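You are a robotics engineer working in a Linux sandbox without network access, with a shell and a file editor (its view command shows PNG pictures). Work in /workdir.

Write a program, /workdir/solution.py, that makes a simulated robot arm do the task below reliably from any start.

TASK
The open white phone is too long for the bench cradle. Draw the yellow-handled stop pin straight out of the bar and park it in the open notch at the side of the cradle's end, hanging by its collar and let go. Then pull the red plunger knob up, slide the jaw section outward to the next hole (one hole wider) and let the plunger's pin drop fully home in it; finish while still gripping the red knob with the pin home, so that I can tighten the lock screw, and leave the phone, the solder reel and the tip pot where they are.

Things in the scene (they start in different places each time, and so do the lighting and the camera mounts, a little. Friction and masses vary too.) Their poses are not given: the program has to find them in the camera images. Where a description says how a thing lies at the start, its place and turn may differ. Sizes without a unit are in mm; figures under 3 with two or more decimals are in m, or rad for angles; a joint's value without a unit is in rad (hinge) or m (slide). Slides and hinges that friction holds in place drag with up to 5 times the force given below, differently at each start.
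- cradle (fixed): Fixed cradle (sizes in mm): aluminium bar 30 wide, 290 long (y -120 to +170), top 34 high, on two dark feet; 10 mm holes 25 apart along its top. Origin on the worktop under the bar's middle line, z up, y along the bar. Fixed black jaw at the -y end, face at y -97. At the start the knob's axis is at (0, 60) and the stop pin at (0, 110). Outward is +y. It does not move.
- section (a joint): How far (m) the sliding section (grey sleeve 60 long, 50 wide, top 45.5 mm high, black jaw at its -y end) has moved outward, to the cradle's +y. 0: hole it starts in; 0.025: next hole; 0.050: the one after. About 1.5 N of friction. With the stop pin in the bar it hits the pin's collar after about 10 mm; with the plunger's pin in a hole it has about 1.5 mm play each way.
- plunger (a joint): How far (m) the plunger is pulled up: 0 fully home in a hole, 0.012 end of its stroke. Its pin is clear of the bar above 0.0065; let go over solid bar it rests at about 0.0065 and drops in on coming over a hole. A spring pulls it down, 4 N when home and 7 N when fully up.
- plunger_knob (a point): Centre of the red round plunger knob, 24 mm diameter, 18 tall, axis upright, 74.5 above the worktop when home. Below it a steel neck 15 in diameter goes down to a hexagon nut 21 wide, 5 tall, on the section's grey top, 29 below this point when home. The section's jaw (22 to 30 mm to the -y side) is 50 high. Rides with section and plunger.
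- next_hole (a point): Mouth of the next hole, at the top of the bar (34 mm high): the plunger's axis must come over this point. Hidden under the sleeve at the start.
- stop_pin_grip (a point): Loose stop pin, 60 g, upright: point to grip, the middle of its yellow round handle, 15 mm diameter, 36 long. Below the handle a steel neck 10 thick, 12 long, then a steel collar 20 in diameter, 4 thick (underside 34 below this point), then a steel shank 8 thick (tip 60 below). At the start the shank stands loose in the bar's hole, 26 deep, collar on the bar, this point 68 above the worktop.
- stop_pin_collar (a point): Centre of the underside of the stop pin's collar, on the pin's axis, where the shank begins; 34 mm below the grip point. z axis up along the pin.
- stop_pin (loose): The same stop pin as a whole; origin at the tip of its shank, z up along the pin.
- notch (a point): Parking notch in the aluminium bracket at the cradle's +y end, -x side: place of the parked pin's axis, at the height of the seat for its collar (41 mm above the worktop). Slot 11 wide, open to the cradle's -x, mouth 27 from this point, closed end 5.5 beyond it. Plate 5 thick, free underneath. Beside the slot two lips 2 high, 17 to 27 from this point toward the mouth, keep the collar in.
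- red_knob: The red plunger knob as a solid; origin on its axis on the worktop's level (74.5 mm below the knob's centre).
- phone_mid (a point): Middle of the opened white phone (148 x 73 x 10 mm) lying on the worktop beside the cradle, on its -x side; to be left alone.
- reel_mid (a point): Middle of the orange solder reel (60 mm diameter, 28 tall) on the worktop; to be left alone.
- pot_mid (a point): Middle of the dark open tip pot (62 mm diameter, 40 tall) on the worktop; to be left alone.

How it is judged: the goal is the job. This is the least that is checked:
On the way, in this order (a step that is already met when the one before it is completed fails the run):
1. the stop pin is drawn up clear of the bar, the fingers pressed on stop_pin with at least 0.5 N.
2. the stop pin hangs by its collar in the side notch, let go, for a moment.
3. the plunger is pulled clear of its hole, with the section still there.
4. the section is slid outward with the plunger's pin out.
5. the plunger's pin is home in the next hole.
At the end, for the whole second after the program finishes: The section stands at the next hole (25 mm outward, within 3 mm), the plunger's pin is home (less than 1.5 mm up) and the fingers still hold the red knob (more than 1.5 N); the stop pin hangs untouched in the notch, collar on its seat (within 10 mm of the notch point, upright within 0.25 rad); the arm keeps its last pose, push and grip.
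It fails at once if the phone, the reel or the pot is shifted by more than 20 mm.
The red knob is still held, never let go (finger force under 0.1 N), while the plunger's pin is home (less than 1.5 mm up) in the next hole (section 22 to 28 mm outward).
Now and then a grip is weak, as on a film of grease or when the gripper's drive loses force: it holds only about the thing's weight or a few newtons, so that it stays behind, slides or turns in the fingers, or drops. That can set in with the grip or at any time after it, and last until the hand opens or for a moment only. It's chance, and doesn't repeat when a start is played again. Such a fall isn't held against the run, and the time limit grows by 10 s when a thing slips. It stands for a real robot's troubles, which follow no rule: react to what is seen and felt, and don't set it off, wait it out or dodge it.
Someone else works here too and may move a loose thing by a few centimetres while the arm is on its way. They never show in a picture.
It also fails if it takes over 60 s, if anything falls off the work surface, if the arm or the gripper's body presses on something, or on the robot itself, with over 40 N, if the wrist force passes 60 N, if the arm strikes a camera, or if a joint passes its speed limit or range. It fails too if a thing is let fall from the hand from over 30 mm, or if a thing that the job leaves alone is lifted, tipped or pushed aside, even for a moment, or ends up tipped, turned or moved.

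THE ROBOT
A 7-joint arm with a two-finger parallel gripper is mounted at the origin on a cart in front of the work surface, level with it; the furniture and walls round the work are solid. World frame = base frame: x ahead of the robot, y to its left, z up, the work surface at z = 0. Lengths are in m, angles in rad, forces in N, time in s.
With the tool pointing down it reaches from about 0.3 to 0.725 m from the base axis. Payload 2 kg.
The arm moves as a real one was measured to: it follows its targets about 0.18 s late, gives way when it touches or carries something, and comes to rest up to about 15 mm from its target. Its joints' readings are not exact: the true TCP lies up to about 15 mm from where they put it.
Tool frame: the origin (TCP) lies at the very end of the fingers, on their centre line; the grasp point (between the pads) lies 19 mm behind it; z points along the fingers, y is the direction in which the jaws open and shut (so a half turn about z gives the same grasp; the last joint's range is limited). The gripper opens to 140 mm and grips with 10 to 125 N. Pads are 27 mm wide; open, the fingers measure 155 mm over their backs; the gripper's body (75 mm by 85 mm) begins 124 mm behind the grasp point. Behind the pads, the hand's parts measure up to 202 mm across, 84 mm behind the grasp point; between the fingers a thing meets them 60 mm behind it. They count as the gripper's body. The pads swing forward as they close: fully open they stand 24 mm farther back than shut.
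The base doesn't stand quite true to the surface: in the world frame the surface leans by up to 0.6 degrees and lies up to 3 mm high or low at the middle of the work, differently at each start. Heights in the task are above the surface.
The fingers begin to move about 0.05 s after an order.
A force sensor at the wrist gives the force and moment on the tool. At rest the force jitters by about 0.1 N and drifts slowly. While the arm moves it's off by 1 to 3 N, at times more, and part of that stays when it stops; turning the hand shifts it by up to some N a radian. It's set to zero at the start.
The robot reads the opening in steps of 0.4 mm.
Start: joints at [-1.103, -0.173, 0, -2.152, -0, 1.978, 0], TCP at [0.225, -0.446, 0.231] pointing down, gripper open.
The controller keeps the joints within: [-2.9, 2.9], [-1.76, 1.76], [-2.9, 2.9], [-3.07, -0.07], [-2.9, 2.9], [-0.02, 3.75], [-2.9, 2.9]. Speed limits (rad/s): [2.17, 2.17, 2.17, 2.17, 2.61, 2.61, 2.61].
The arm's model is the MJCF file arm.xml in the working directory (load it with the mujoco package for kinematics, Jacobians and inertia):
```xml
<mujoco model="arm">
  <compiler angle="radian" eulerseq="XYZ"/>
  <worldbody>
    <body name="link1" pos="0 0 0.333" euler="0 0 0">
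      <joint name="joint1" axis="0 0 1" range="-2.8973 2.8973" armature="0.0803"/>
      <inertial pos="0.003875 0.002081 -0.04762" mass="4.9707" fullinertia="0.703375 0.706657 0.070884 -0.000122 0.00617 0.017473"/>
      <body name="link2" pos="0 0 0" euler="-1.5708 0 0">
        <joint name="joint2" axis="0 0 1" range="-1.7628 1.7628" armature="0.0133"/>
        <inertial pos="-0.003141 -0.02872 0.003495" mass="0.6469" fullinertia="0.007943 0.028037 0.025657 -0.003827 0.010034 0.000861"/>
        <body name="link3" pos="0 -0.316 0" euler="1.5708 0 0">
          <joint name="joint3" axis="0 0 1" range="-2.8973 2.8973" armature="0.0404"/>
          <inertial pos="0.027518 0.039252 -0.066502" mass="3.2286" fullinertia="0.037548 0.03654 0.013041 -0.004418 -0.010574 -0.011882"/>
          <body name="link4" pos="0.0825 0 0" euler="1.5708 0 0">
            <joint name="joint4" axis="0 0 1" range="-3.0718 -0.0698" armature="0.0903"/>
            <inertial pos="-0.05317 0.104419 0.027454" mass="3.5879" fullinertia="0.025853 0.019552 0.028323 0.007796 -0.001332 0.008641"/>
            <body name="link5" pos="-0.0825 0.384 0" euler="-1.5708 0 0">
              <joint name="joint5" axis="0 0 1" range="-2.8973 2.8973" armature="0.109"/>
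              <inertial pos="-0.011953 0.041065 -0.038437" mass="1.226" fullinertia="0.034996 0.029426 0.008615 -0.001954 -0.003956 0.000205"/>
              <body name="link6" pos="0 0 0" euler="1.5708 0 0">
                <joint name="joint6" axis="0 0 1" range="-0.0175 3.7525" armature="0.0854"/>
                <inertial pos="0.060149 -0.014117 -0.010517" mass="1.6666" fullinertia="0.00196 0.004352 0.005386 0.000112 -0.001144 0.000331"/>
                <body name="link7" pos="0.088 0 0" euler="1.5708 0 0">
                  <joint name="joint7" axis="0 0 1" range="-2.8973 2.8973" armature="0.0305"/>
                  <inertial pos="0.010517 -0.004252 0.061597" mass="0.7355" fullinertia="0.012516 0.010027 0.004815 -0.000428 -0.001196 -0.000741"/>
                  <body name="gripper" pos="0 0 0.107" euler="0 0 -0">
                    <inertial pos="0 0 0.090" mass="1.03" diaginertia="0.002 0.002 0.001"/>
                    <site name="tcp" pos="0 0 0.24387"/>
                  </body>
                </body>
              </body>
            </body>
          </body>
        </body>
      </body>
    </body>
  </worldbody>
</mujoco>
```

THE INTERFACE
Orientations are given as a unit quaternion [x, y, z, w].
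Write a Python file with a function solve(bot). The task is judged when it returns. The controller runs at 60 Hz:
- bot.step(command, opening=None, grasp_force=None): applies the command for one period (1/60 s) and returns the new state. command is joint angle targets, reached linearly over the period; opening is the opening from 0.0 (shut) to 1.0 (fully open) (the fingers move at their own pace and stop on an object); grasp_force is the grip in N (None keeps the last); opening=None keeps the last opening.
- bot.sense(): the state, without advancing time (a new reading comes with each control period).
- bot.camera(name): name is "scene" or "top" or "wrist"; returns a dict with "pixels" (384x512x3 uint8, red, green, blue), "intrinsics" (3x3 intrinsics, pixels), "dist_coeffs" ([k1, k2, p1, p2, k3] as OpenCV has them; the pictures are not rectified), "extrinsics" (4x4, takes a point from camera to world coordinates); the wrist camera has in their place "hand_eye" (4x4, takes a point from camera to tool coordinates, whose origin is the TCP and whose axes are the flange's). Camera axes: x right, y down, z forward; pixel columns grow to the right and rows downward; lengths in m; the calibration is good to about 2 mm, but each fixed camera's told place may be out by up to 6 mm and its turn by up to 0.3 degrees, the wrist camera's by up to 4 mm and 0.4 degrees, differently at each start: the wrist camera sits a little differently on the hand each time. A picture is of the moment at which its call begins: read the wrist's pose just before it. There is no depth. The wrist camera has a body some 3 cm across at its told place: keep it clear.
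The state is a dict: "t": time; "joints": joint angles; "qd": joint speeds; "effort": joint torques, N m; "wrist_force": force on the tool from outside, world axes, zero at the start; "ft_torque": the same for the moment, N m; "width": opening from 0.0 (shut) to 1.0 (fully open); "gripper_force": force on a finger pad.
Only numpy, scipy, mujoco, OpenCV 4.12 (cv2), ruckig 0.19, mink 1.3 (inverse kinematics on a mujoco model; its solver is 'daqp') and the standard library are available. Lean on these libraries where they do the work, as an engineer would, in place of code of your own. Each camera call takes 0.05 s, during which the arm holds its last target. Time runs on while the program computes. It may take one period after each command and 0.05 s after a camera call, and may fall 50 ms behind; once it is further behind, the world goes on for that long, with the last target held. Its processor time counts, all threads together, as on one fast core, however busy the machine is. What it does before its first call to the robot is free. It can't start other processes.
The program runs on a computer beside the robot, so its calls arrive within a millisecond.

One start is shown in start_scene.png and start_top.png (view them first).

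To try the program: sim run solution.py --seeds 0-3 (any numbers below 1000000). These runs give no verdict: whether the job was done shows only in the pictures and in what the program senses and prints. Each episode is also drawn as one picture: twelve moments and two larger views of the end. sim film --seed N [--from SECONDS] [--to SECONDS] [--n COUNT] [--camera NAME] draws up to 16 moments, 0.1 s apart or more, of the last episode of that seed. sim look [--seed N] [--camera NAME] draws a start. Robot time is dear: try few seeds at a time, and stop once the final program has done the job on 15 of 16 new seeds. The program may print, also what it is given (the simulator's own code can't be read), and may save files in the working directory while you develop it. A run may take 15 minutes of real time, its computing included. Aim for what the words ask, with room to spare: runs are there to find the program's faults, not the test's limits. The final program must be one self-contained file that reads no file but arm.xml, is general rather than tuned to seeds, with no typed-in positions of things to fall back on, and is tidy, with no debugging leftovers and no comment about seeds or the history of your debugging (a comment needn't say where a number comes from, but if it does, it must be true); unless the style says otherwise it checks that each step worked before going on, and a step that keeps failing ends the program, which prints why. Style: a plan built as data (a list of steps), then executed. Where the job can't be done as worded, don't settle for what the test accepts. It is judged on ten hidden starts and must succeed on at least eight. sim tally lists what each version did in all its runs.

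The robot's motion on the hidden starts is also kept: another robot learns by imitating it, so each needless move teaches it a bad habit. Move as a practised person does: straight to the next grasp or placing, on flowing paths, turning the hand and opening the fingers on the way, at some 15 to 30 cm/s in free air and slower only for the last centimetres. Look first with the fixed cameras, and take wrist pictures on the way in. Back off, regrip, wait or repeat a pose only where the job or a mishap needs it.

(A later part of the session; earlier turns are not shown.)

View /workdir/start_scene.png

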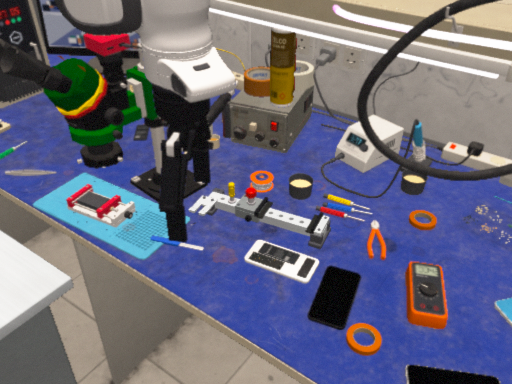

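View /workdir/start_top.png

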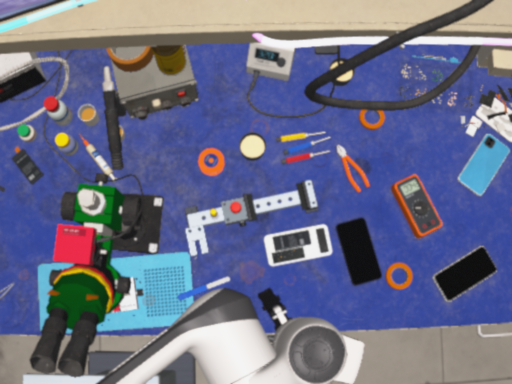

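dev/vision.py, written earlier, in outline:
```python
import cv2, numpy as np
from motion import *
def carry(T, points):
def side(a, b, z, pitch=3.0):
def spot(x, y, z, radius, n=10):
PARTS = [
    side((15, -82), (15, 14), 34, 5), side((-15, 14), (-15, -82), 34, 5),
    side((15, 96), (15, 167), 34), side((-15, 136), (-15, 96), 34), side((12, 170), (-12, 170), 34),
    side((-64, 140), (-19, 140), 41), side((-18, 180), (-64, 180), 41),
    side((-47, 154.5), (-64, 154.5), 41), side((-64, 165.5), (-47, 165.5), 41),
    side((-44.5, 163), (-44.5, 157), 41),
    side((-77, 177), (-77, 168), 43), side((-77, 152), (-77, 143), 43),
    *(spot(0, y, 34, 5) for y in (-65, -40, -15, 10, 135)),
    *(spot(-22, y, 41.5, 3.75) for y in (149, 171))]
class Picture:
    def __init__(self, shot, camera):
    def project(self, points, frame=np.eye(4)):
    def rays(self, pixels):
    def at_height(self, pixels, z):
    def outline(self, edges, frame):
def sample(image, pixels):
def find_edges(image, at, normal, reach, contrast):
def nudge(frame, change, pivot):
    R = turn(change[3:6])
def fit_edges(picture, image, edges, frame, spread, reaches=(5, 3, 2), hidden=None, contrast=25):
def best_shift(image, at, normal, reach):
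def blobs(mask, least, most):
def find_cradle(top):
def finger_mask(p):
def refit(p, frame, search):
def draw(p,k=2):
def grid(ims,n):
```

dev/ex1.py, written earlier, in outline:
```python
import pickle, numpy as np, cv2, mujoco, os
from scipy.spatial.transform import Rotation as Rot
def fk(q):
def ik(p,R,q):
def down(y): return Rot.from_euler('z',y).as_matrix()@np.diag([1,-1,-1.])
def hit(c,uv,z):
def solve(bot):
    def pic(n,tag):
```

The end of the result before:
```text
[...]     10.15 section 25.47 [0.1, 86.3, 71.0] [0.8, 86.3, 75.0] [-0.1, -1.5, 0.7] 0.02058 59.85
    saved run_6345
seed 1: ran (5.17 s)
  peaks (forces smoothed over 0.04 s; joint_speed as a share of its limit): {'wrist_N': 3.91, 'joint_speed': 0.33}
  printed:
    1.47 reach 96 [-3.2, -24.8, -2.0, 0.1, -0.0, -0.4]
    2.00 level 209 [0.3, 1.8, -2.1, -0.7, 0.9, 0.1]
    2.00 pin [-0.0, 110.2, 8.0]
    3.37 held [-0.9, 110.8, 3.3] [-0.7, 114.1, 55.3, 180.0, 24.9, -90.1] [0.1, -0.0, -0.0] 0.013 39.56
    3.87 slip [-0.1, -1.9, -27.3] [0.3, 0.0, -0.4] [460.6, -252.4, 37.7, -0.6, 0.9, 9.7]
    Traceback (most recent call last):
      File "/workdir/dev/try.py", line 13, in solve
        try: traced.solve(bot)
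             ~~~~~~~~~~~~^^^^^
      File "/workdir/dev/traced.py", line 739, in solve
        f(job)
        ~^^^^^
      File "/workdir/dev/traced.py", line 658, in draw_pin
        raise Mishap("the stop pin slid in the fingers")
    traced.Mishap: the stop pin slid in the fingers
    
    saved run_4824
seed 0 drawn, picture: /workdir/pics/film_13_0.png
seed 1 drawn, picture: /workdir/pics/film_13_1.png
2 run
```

View /workdir/pics/film_13_0.png

```bash
cd /workdir; cat > dev/show.py <<'E'
import sys,pickle,cv2,numpy as np; sys.path.insert(0,'dev')
from vision import grid
ims=[]
for k in sys.argv[1:]:
    log,pics,_=pickle.load(open(f'dev/run_{k}.pkl','rb'))
    for c in pics[2:]:
        im=cv2.resize(c['pixels'][130:330,156:356] if c['name']=='wrist' else c['pixels'][110:310,120:320],None,fx=2,fy=2,interpolation=cv2.INTER_CUBIC);cv2.putText(im,'%s %.2f'%(k,c['s']['t']),(5,20),0,.6,(0,255,0),2);ims.append(im)
cv2.imwrite('dev/a.png',grid(ims,5))
E
cat > dev/lg.py <<'E'
import sys,pickle,numpy as np; sys.path.insert(0,'dev')
from ex1 import fk
np.set_printoptions(precision=1,suppress=True,linewidth=200)
log,pics,_=pickle.load(open(f'dev/run_{sys.argv[1]}.pkl','rb'))
for q,s,o in [l for l in log if float(sys.argv[2])<l[1]['t']<float(sys.argv[3])][::int(sys.argv[4])]:
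    print('%.2f'%s['t'],fk(s['joints'])[0]*1e3,(fk(q)[0]-fk(s['joints'])[0])*1e3,s['wrist_force'],round(s['width']*140,1),round(s['gripper_force'],1))
E
python3 dev/show.py 6345 4824; python3 dev/lg.py 4824 2.4 4 3; echo; python3 dev/lg.py 6345 2.3 3.4 4; echo;python3 dev/lg.py 6345 7 11 4
```

View /workdir/dev/a.png

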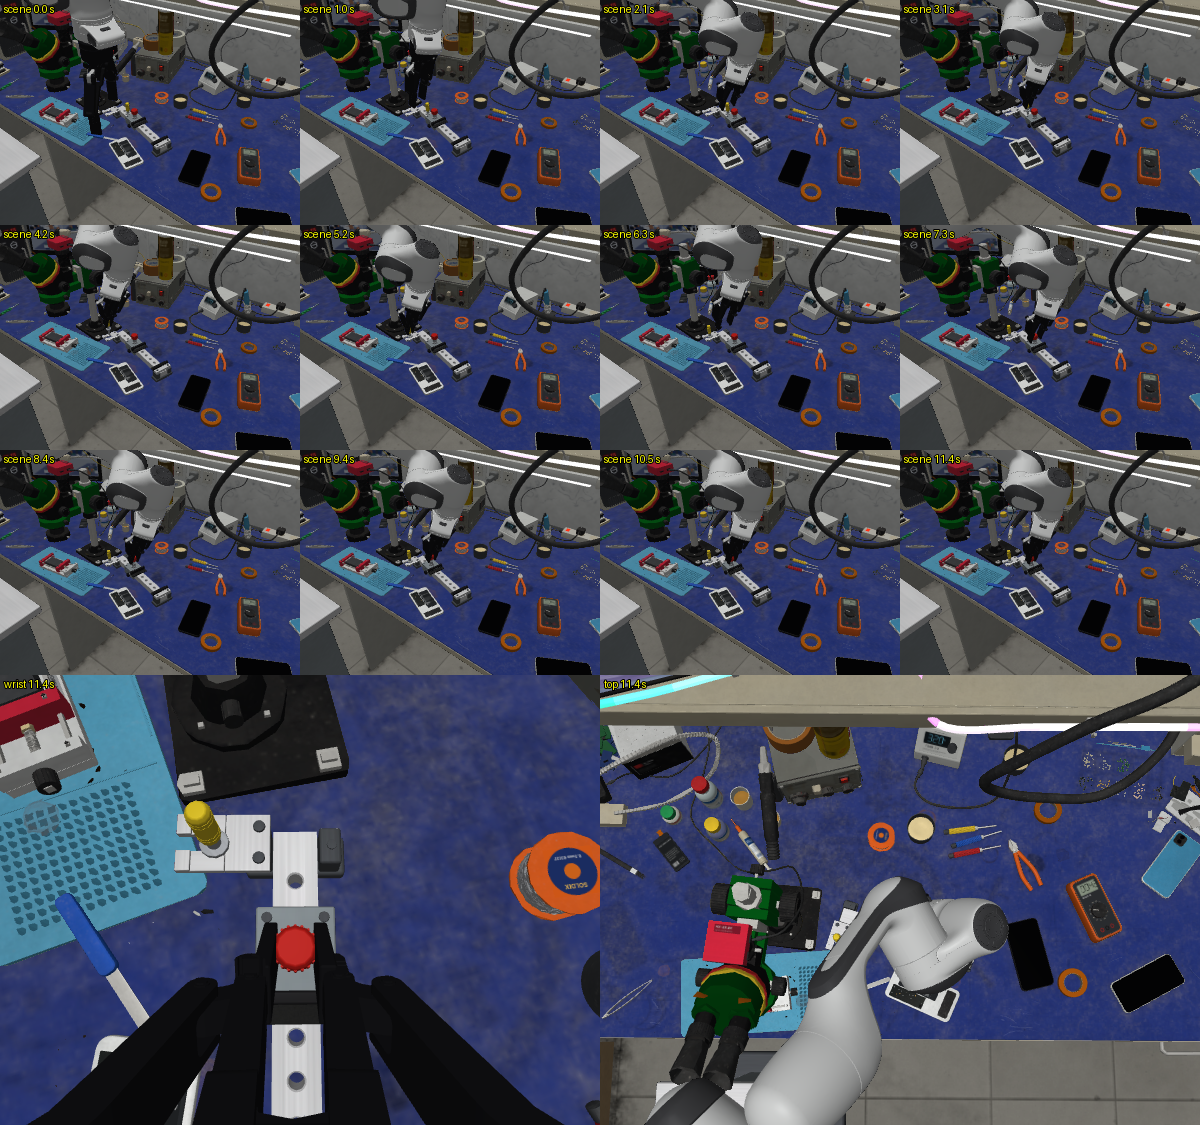

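```text
2.42 [ 519.6 -287.8   49.9] [-4.7 -2.7 -4.1] [ 0.  -0.7 -1.7] 44.0 0.0
2.47 [ 519.6 -287.9   49.9] [-4.1 -2.4 -5.4] [-0.6 -0.4 -0.6] 44.0 0.0
2.52 [ 519.5 -287.9   49.9] [-4.  -2.3 -4.3] [-0.5 -0.6 -1. ] 44.0 0.0
2.57 [ 519.5 -287.9   49.9] [-4.7 -2.2 -3.8] [-0.5 -0.4 -1. ] 44.0 0.0
2.62 [ 519.5 -287.8   49.9] [-5.3 -2.2 -3.1] [-0.3 -0.5 -0.9] 44.0 0.0
2.67 [ 519.6 -287.7   49.9] [-6.  -2.2 -2.3] [-0.4 -0.5 -0.9] 44.0 0.0
2.72 [ 519.6 -287.7   49.8] [-6.4 -2.1 -1.4] [-0.4 -0.5 -1. ] 44.0 0.0
2.77 [ 519.6 -287.7   49.8] [-7.  -2.  -0.5] [-0.4 -0.5 -1. ] 44.0 0.0
2.82 [ 519.6 -287.7   49.8] [-7.5 -1.8  0.4] [-0.4 -0.5 -1. ] 44.0 0.0
2.87 [ 519.6 -287.7   49.9] [-8.2 -1.3  1.1] [-0.4 -0.3 -1.1] 44.0 0.0
2.92 [ 519.6 -287.9   50.1] [-9.2 -0.5  1.1] [-0.5 -0.5 -1.1] 44.0 0.0
2.97 [ 519.7 -288.    50.5] [-10.6   0.7   0.1] [-0.6 -0.5 -1. ] 44.0 0.0
3.02 [ 519.8 -288.2   50.9] [-10.8   1.2  -1.1] [-0.3 -0.6 -0.9] 44.0 0.0
3.07 [ 519.7 -288.1   51.1] [-10.4   1.1  -2. ] [-0.5 -0.6 -0.7] 44.0 0.0
3.12 [ 519.6 -288.    51.1] [-9.9  0.7 -1.9] [-0.3 -0.5 -0.7] 37.9 0.0
3.17 [ 519.4 -287.8   51. ] [-9.6  0.3 -1.5] [-0.5 -0.5 -1. ] 26.0 0.0
3.22 [ 519.3 -287.7   50.8] [-9.1  0.2 -1.2] [ 0.9 -1.9  5.1] 13.7 21.1
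3.27 [ 519.2 -287.8   51.1] [-8.8  1.  -2.8] [-0.3 -0.9 -1.4] 13.0 39.4
3.32 [ 519.  -287.8   51. ] [-8.   1.  -2.1] [-0.4 -0.5 -0.4] 13.0 39.5
3.42 [ 519.  -287.8   51. ] [-9.2  6.6  6.4] [-0.2 -0.5 -0.8] 13.0 39.6
3.47 [ 519.  -287.6   51. ] [-3.2 10.8 13.5] [-0.6 -1.2 -2.1] 14.1 16.6
3.52 [ 518.7 -287.2   51.6] [ 4.7  5.7 22.4] [-0.3 -0.5 -2.1] 14.8 5.1
3.57 [ 518.7 -286.8   53.2] [ 4.1  5.5 26.7] [-0.6 -0.4 -3.1] 14.8 4.1
3.62 [ 518.9 -286.6   56.3] [ 3.8  5.6 27.1] [-0.1 -0.5 -3.1] 14.8 3.8
3.67 [ 518.9 -286.5   61. ] [ 4.3  6.  24.8] [-0.7 -0.4 -2.4] 14.8 3.5
3.72 [ 519.  -286.4   66.4] [ 4.5  6.3 22.9] [-0.3 -0.6 -1.5] 14.8 3.1
3.77 [ 519.2 -286.3   71.9] [ 4.   6.3 21.8] [-0.3 -0.3 -1.4] 14.8 2.6
3.82 [ 519.4 -286.2   77.1] [ 3.8  6.1 21.5] [-0.  -0.6 -1.3] 14.8 2.6

2.32 [ 480.4 -286.9   55.2] [-0.  -2.2  1. ] [ 1.6 -1.1  0.3] 44.0 0.0
2.38 [ 480.7 -287.2   55.7] [-1.3 -1.4 -1.8] [ 1.9 -1.5  0.8] 44.0 0.0
2.45 [ 480.3 -286.6   56.2] [ 0.3 -4.8 -2.6] [ 1.7 -0.9  0.9] 44.0 0.0
2.52 [ 480.1 -286.4   56.2] [ 0.1 -4.7 -2.3] [ 1.8 -1.3  0.6] 33.9 0.0
2.58 [ 480.1 -286.4   56.2] [-0.5 -5.  -2.6] [ 1.8 -1.1  0.8] 17.3 0.0
2.65 [ 480.4 -286.9   56.6] [-1.6 -2.4 -3.8] [ 2.3 -1.8  0.6] 12.6 39.6
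2.77 [ 480.1 -287.    56.4] [-1.1 -2.3 -1.7] [ 1.8 -1.3  1.9] 12.6 39.9
2.83 [ 480.1 -287.    56.4] [-2.3  0.9 10. ] [ 1.5 -1.4  1.9] 12.6 39.9
2.90 [ 480.3 -286.9   56.9] [-2.2  1.7 19.7] [ 1.9 -1.4 -0.2] 12.6 39.9
2.97 [ 480.4 -286.4   59. ] [-3.1 -0.1 25.3] [ 2.  -1.1 -0.5] 12.6 39.9
3.03 [ 480.4 -285.7   63.9] [-3.1 -1.8 25.1] [ 1.9 -1.4 -0.1] 12.6 39.9
3.10 [ 480.6 -285.6   70.8] [-4.4 -1.  22.5] [ 2.1 -0.7  0.3] 12.6 39.9
3.17 [ 480.9 -285.6   78.3] [-5.4 -2.2 20.5] [ 1.4 -1.6  0.1] 12.6 39.9
3.28 [ 480.7 -285.    90.4] [-5.6 -4.8 17.7] [ 1.9 -1.1  0.6] 12.6 39.9
3.35 [ 480.7 -285.2   96.2] [-9.3  1.1  8.5] [ 1.6 -1.3  1.2] 12.6 39.9

7.02 [ 465.1 -334.7   73. ] [  3.3   1.1 -11.3] [ 1.7 -1.4  0.6] 44.0 0.0
7.08 [ 464.8 -334.8   67.7] [ 3.6  0.7 -3.6] [ 1.8 -1.1  0.2] 44.0 0.0
7.15 [ 464.6 -335.    64.6] [ 3.5  1.6 -2.4] [ 1.8 -0.9  0.2] 44.0 0.0
7.22 [ 464.6 -335.2   63.7] [ 3.1  2.3 -4.7] [ 1.7 -1.1  0.6] 44.0 0.0
7.28 [ 464.7 -335.1   63.7] [ 2.7  1.4 -4.5] [ 2.  -1.   0.9] 41.5 0.0
7.35 [ 464.6 -335.    63.6] [ 2.7  1.4 -3.9] [ 1.9 -1.   1. ] 26.0 0.0
7.42 [ 464.6 -335.3   63.9] [ 2.6  2.2 -5. ] [ 1.7 -1.5  3.1] 20.6 60.1
7.53 [ 464.6 -335.2   63.9] [ 1.   2.2 -8.6] [ 1.5 -1.3  2.9] 20.6 59.9
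7.60 [ 464.6 -335.2   63.9] [-1.5  5.   7.4] [ 1.5 -1.3  2.8] 20.6 59.9
7.67 [ 464.6 -335.2   64.1] [-1.1  2.  13.8] [ 2.7 -1.5 -2.4] 20.6 59.6
7.73 [ 464.6 -335.2   64.1] [-0.9  2.  23.3] [ 3.1 -1.4 -3.9] 20.6 59.4
7.80 [ 464.7 -335.2   65.1] [-2.3  0.7 29.8] [ 2.7 -1.6 -5.1] 20.6 59.4
7.87 [ 464.7 -335.2   68.4] [-1.8  1.1 23.2] [ 2.5 -1.5 -5.3] 20.6 59.3
7.93 [ 464.7 -335.2   72.7] [-2.2  0.9 14.3] [ 2.2 -0.9 -4.9] 20.6 59.2
8.05 [ 464.7 -335.3   75.4] [-2.8  1.8 12. ] [ 2.7 -1.5 -6.2] 20.6 59.2
8.12 [ 464.6 -335.3   75.4] [ 3.3 12.9 10.9] [ 3.  -1.7 -6.3] 20.6 59.2
8.18 [ 464.8 -335.1   75. ] [ 5.  22.2 12.6] [ 2.  -2.9 -5.9] 20.6 59.3
8.25 [ 464.9 -334.7   73.8] [ 6.3 33.6 15.8] [ 1.2 -6.4 -6.2] 20.6 59.5
8.32 [ 465.  -333.9   72.9] [ 8.4 48.5 18.1] [ 1.5 -8.7 -6.1] 20.6 59.5
8.38 [ 466.4 -329.7   73.4] [ 5.5 47.7 14.9] [ 0.6 -8.9 -5.3] 20.6 59.5
8.45 [ 468.3 -323.    73.9] [ 3.4 35.2 13.7] [ 2.2 -8.  -5.9] 20.6 59.5
8.52 [ 470.2 -317.6   73.9] [ 2.3 27.  14.6] [ 2.1 -6.2 -6.2] 20.6 59.5
8.58 [ 471.2 -314.9   73.6] [ 3.2 25.3 15.8] [ 2.  -6.3 -6.5] 20.6 59.4
8.65 [ 471.4 -314.1   73.8] [ 4.7 27.2 15.4] [ 2.1 -7.3 -6.4] 20.6 59.5
8.72 [ 471.5 -313.8   74.3] [ 6.2 30.  13.5] [ 1.4 -7.2 -5.7] 20.6 59.5
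8.78 [ 471.7 -313.3   74.3] [12.6 25.8 12.5] [ 2.2 -7.7 -6.5] 20.6 59.5
8.85 [ 472.1 -312.6   74.3] [14.  21.1 12.1] [ 0.1 -6.6 -6.1] 20.6 59.5
8.97 [ 472.3 -311.8   73.4] [ 9.8 25.3 16.2] [ 0.5 -7.1 -5.7] 20.6 59.5
9.03 [ 472.3 -311.7   72.9] [ 4.7 29.4 18.5] [ 1.3 -7.3 -6.5] 20.6 59.5
9.10 [ 472.3 -311.3   73.3] [ 4.6 27.7 16.4] [ 1.3 -7.4 -6.2] 20.6 59.4
9.22 [ 472.6 -310.6   74.5] [ 8.6  8.4 12.7] [ 1.  -7.2 -5.7] 20.6 59.5
9.28 [ 472.8 -310.8   74.4] [9.9 8.  1.4] [ 0.1 -4.6 -6.1] 20.6 59.4
9.35 [ 472.7 -310.8   73.8] [9.8 8.  0.1] [ 0.3 -4.1 -5.3] 20.6 59.4
9.42 [ 472.7 -310.9   71.7] [9.3 7.9 1.7] [ 0.2 -3.7 -5. ] 20.6 59.4
9.48 [ 472.7 -310.9   69.1] [9.3 7.9 2.9] [ 0.5 -3.4 -4.8] 20.6 59.4
9.55 [ 472.7 -310.9   67. ] [9.  7.9 2.6] [ 0.8 -3.1 -4.7] 20.6 59.5
9.62 [ 472.7 -310.9   65.5] [8.4 7.7 0.1] [ 1.1 -2.8 -3.8] 20.6 59.5
9.68 [ 472.6 -310.9   64.1] [8.  7.4 1.8] [-0.2 -4.   4. ] 20.6 60.3
9.75 [ 472.7 -311.    64.2] [ 4.7  7.5 -7.3] [-0.9 -2.8  1.8] 20.6 60.0
9.82 [ 472.6 -310.9   64.1] [ 2.7  9.2 -9.1] [-0.1 -2.9  3.1] 20.6 60.0
9.88 [ 472.5 -310.9   64. ] [0.9 5.3 2.5] [-0.1 -3.4  5.4] 20.6 60.2
9.95 [ 472.5 -310.9   64.1] [-3.4  2.3  1.7] [ 0.6 -2.8  1.7] 20.6 60.0
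10.02 [ 472.5 -310.9   64.1] [-4.3  1.3  2.5] [ 1.  -2.4  1. ] 20.6 59.9
10.08 [ 472.5 -311.    64.1] [-3.8  1.2  4.7] [ 1.3 -2.3  1.1] 20.6 59.9
```

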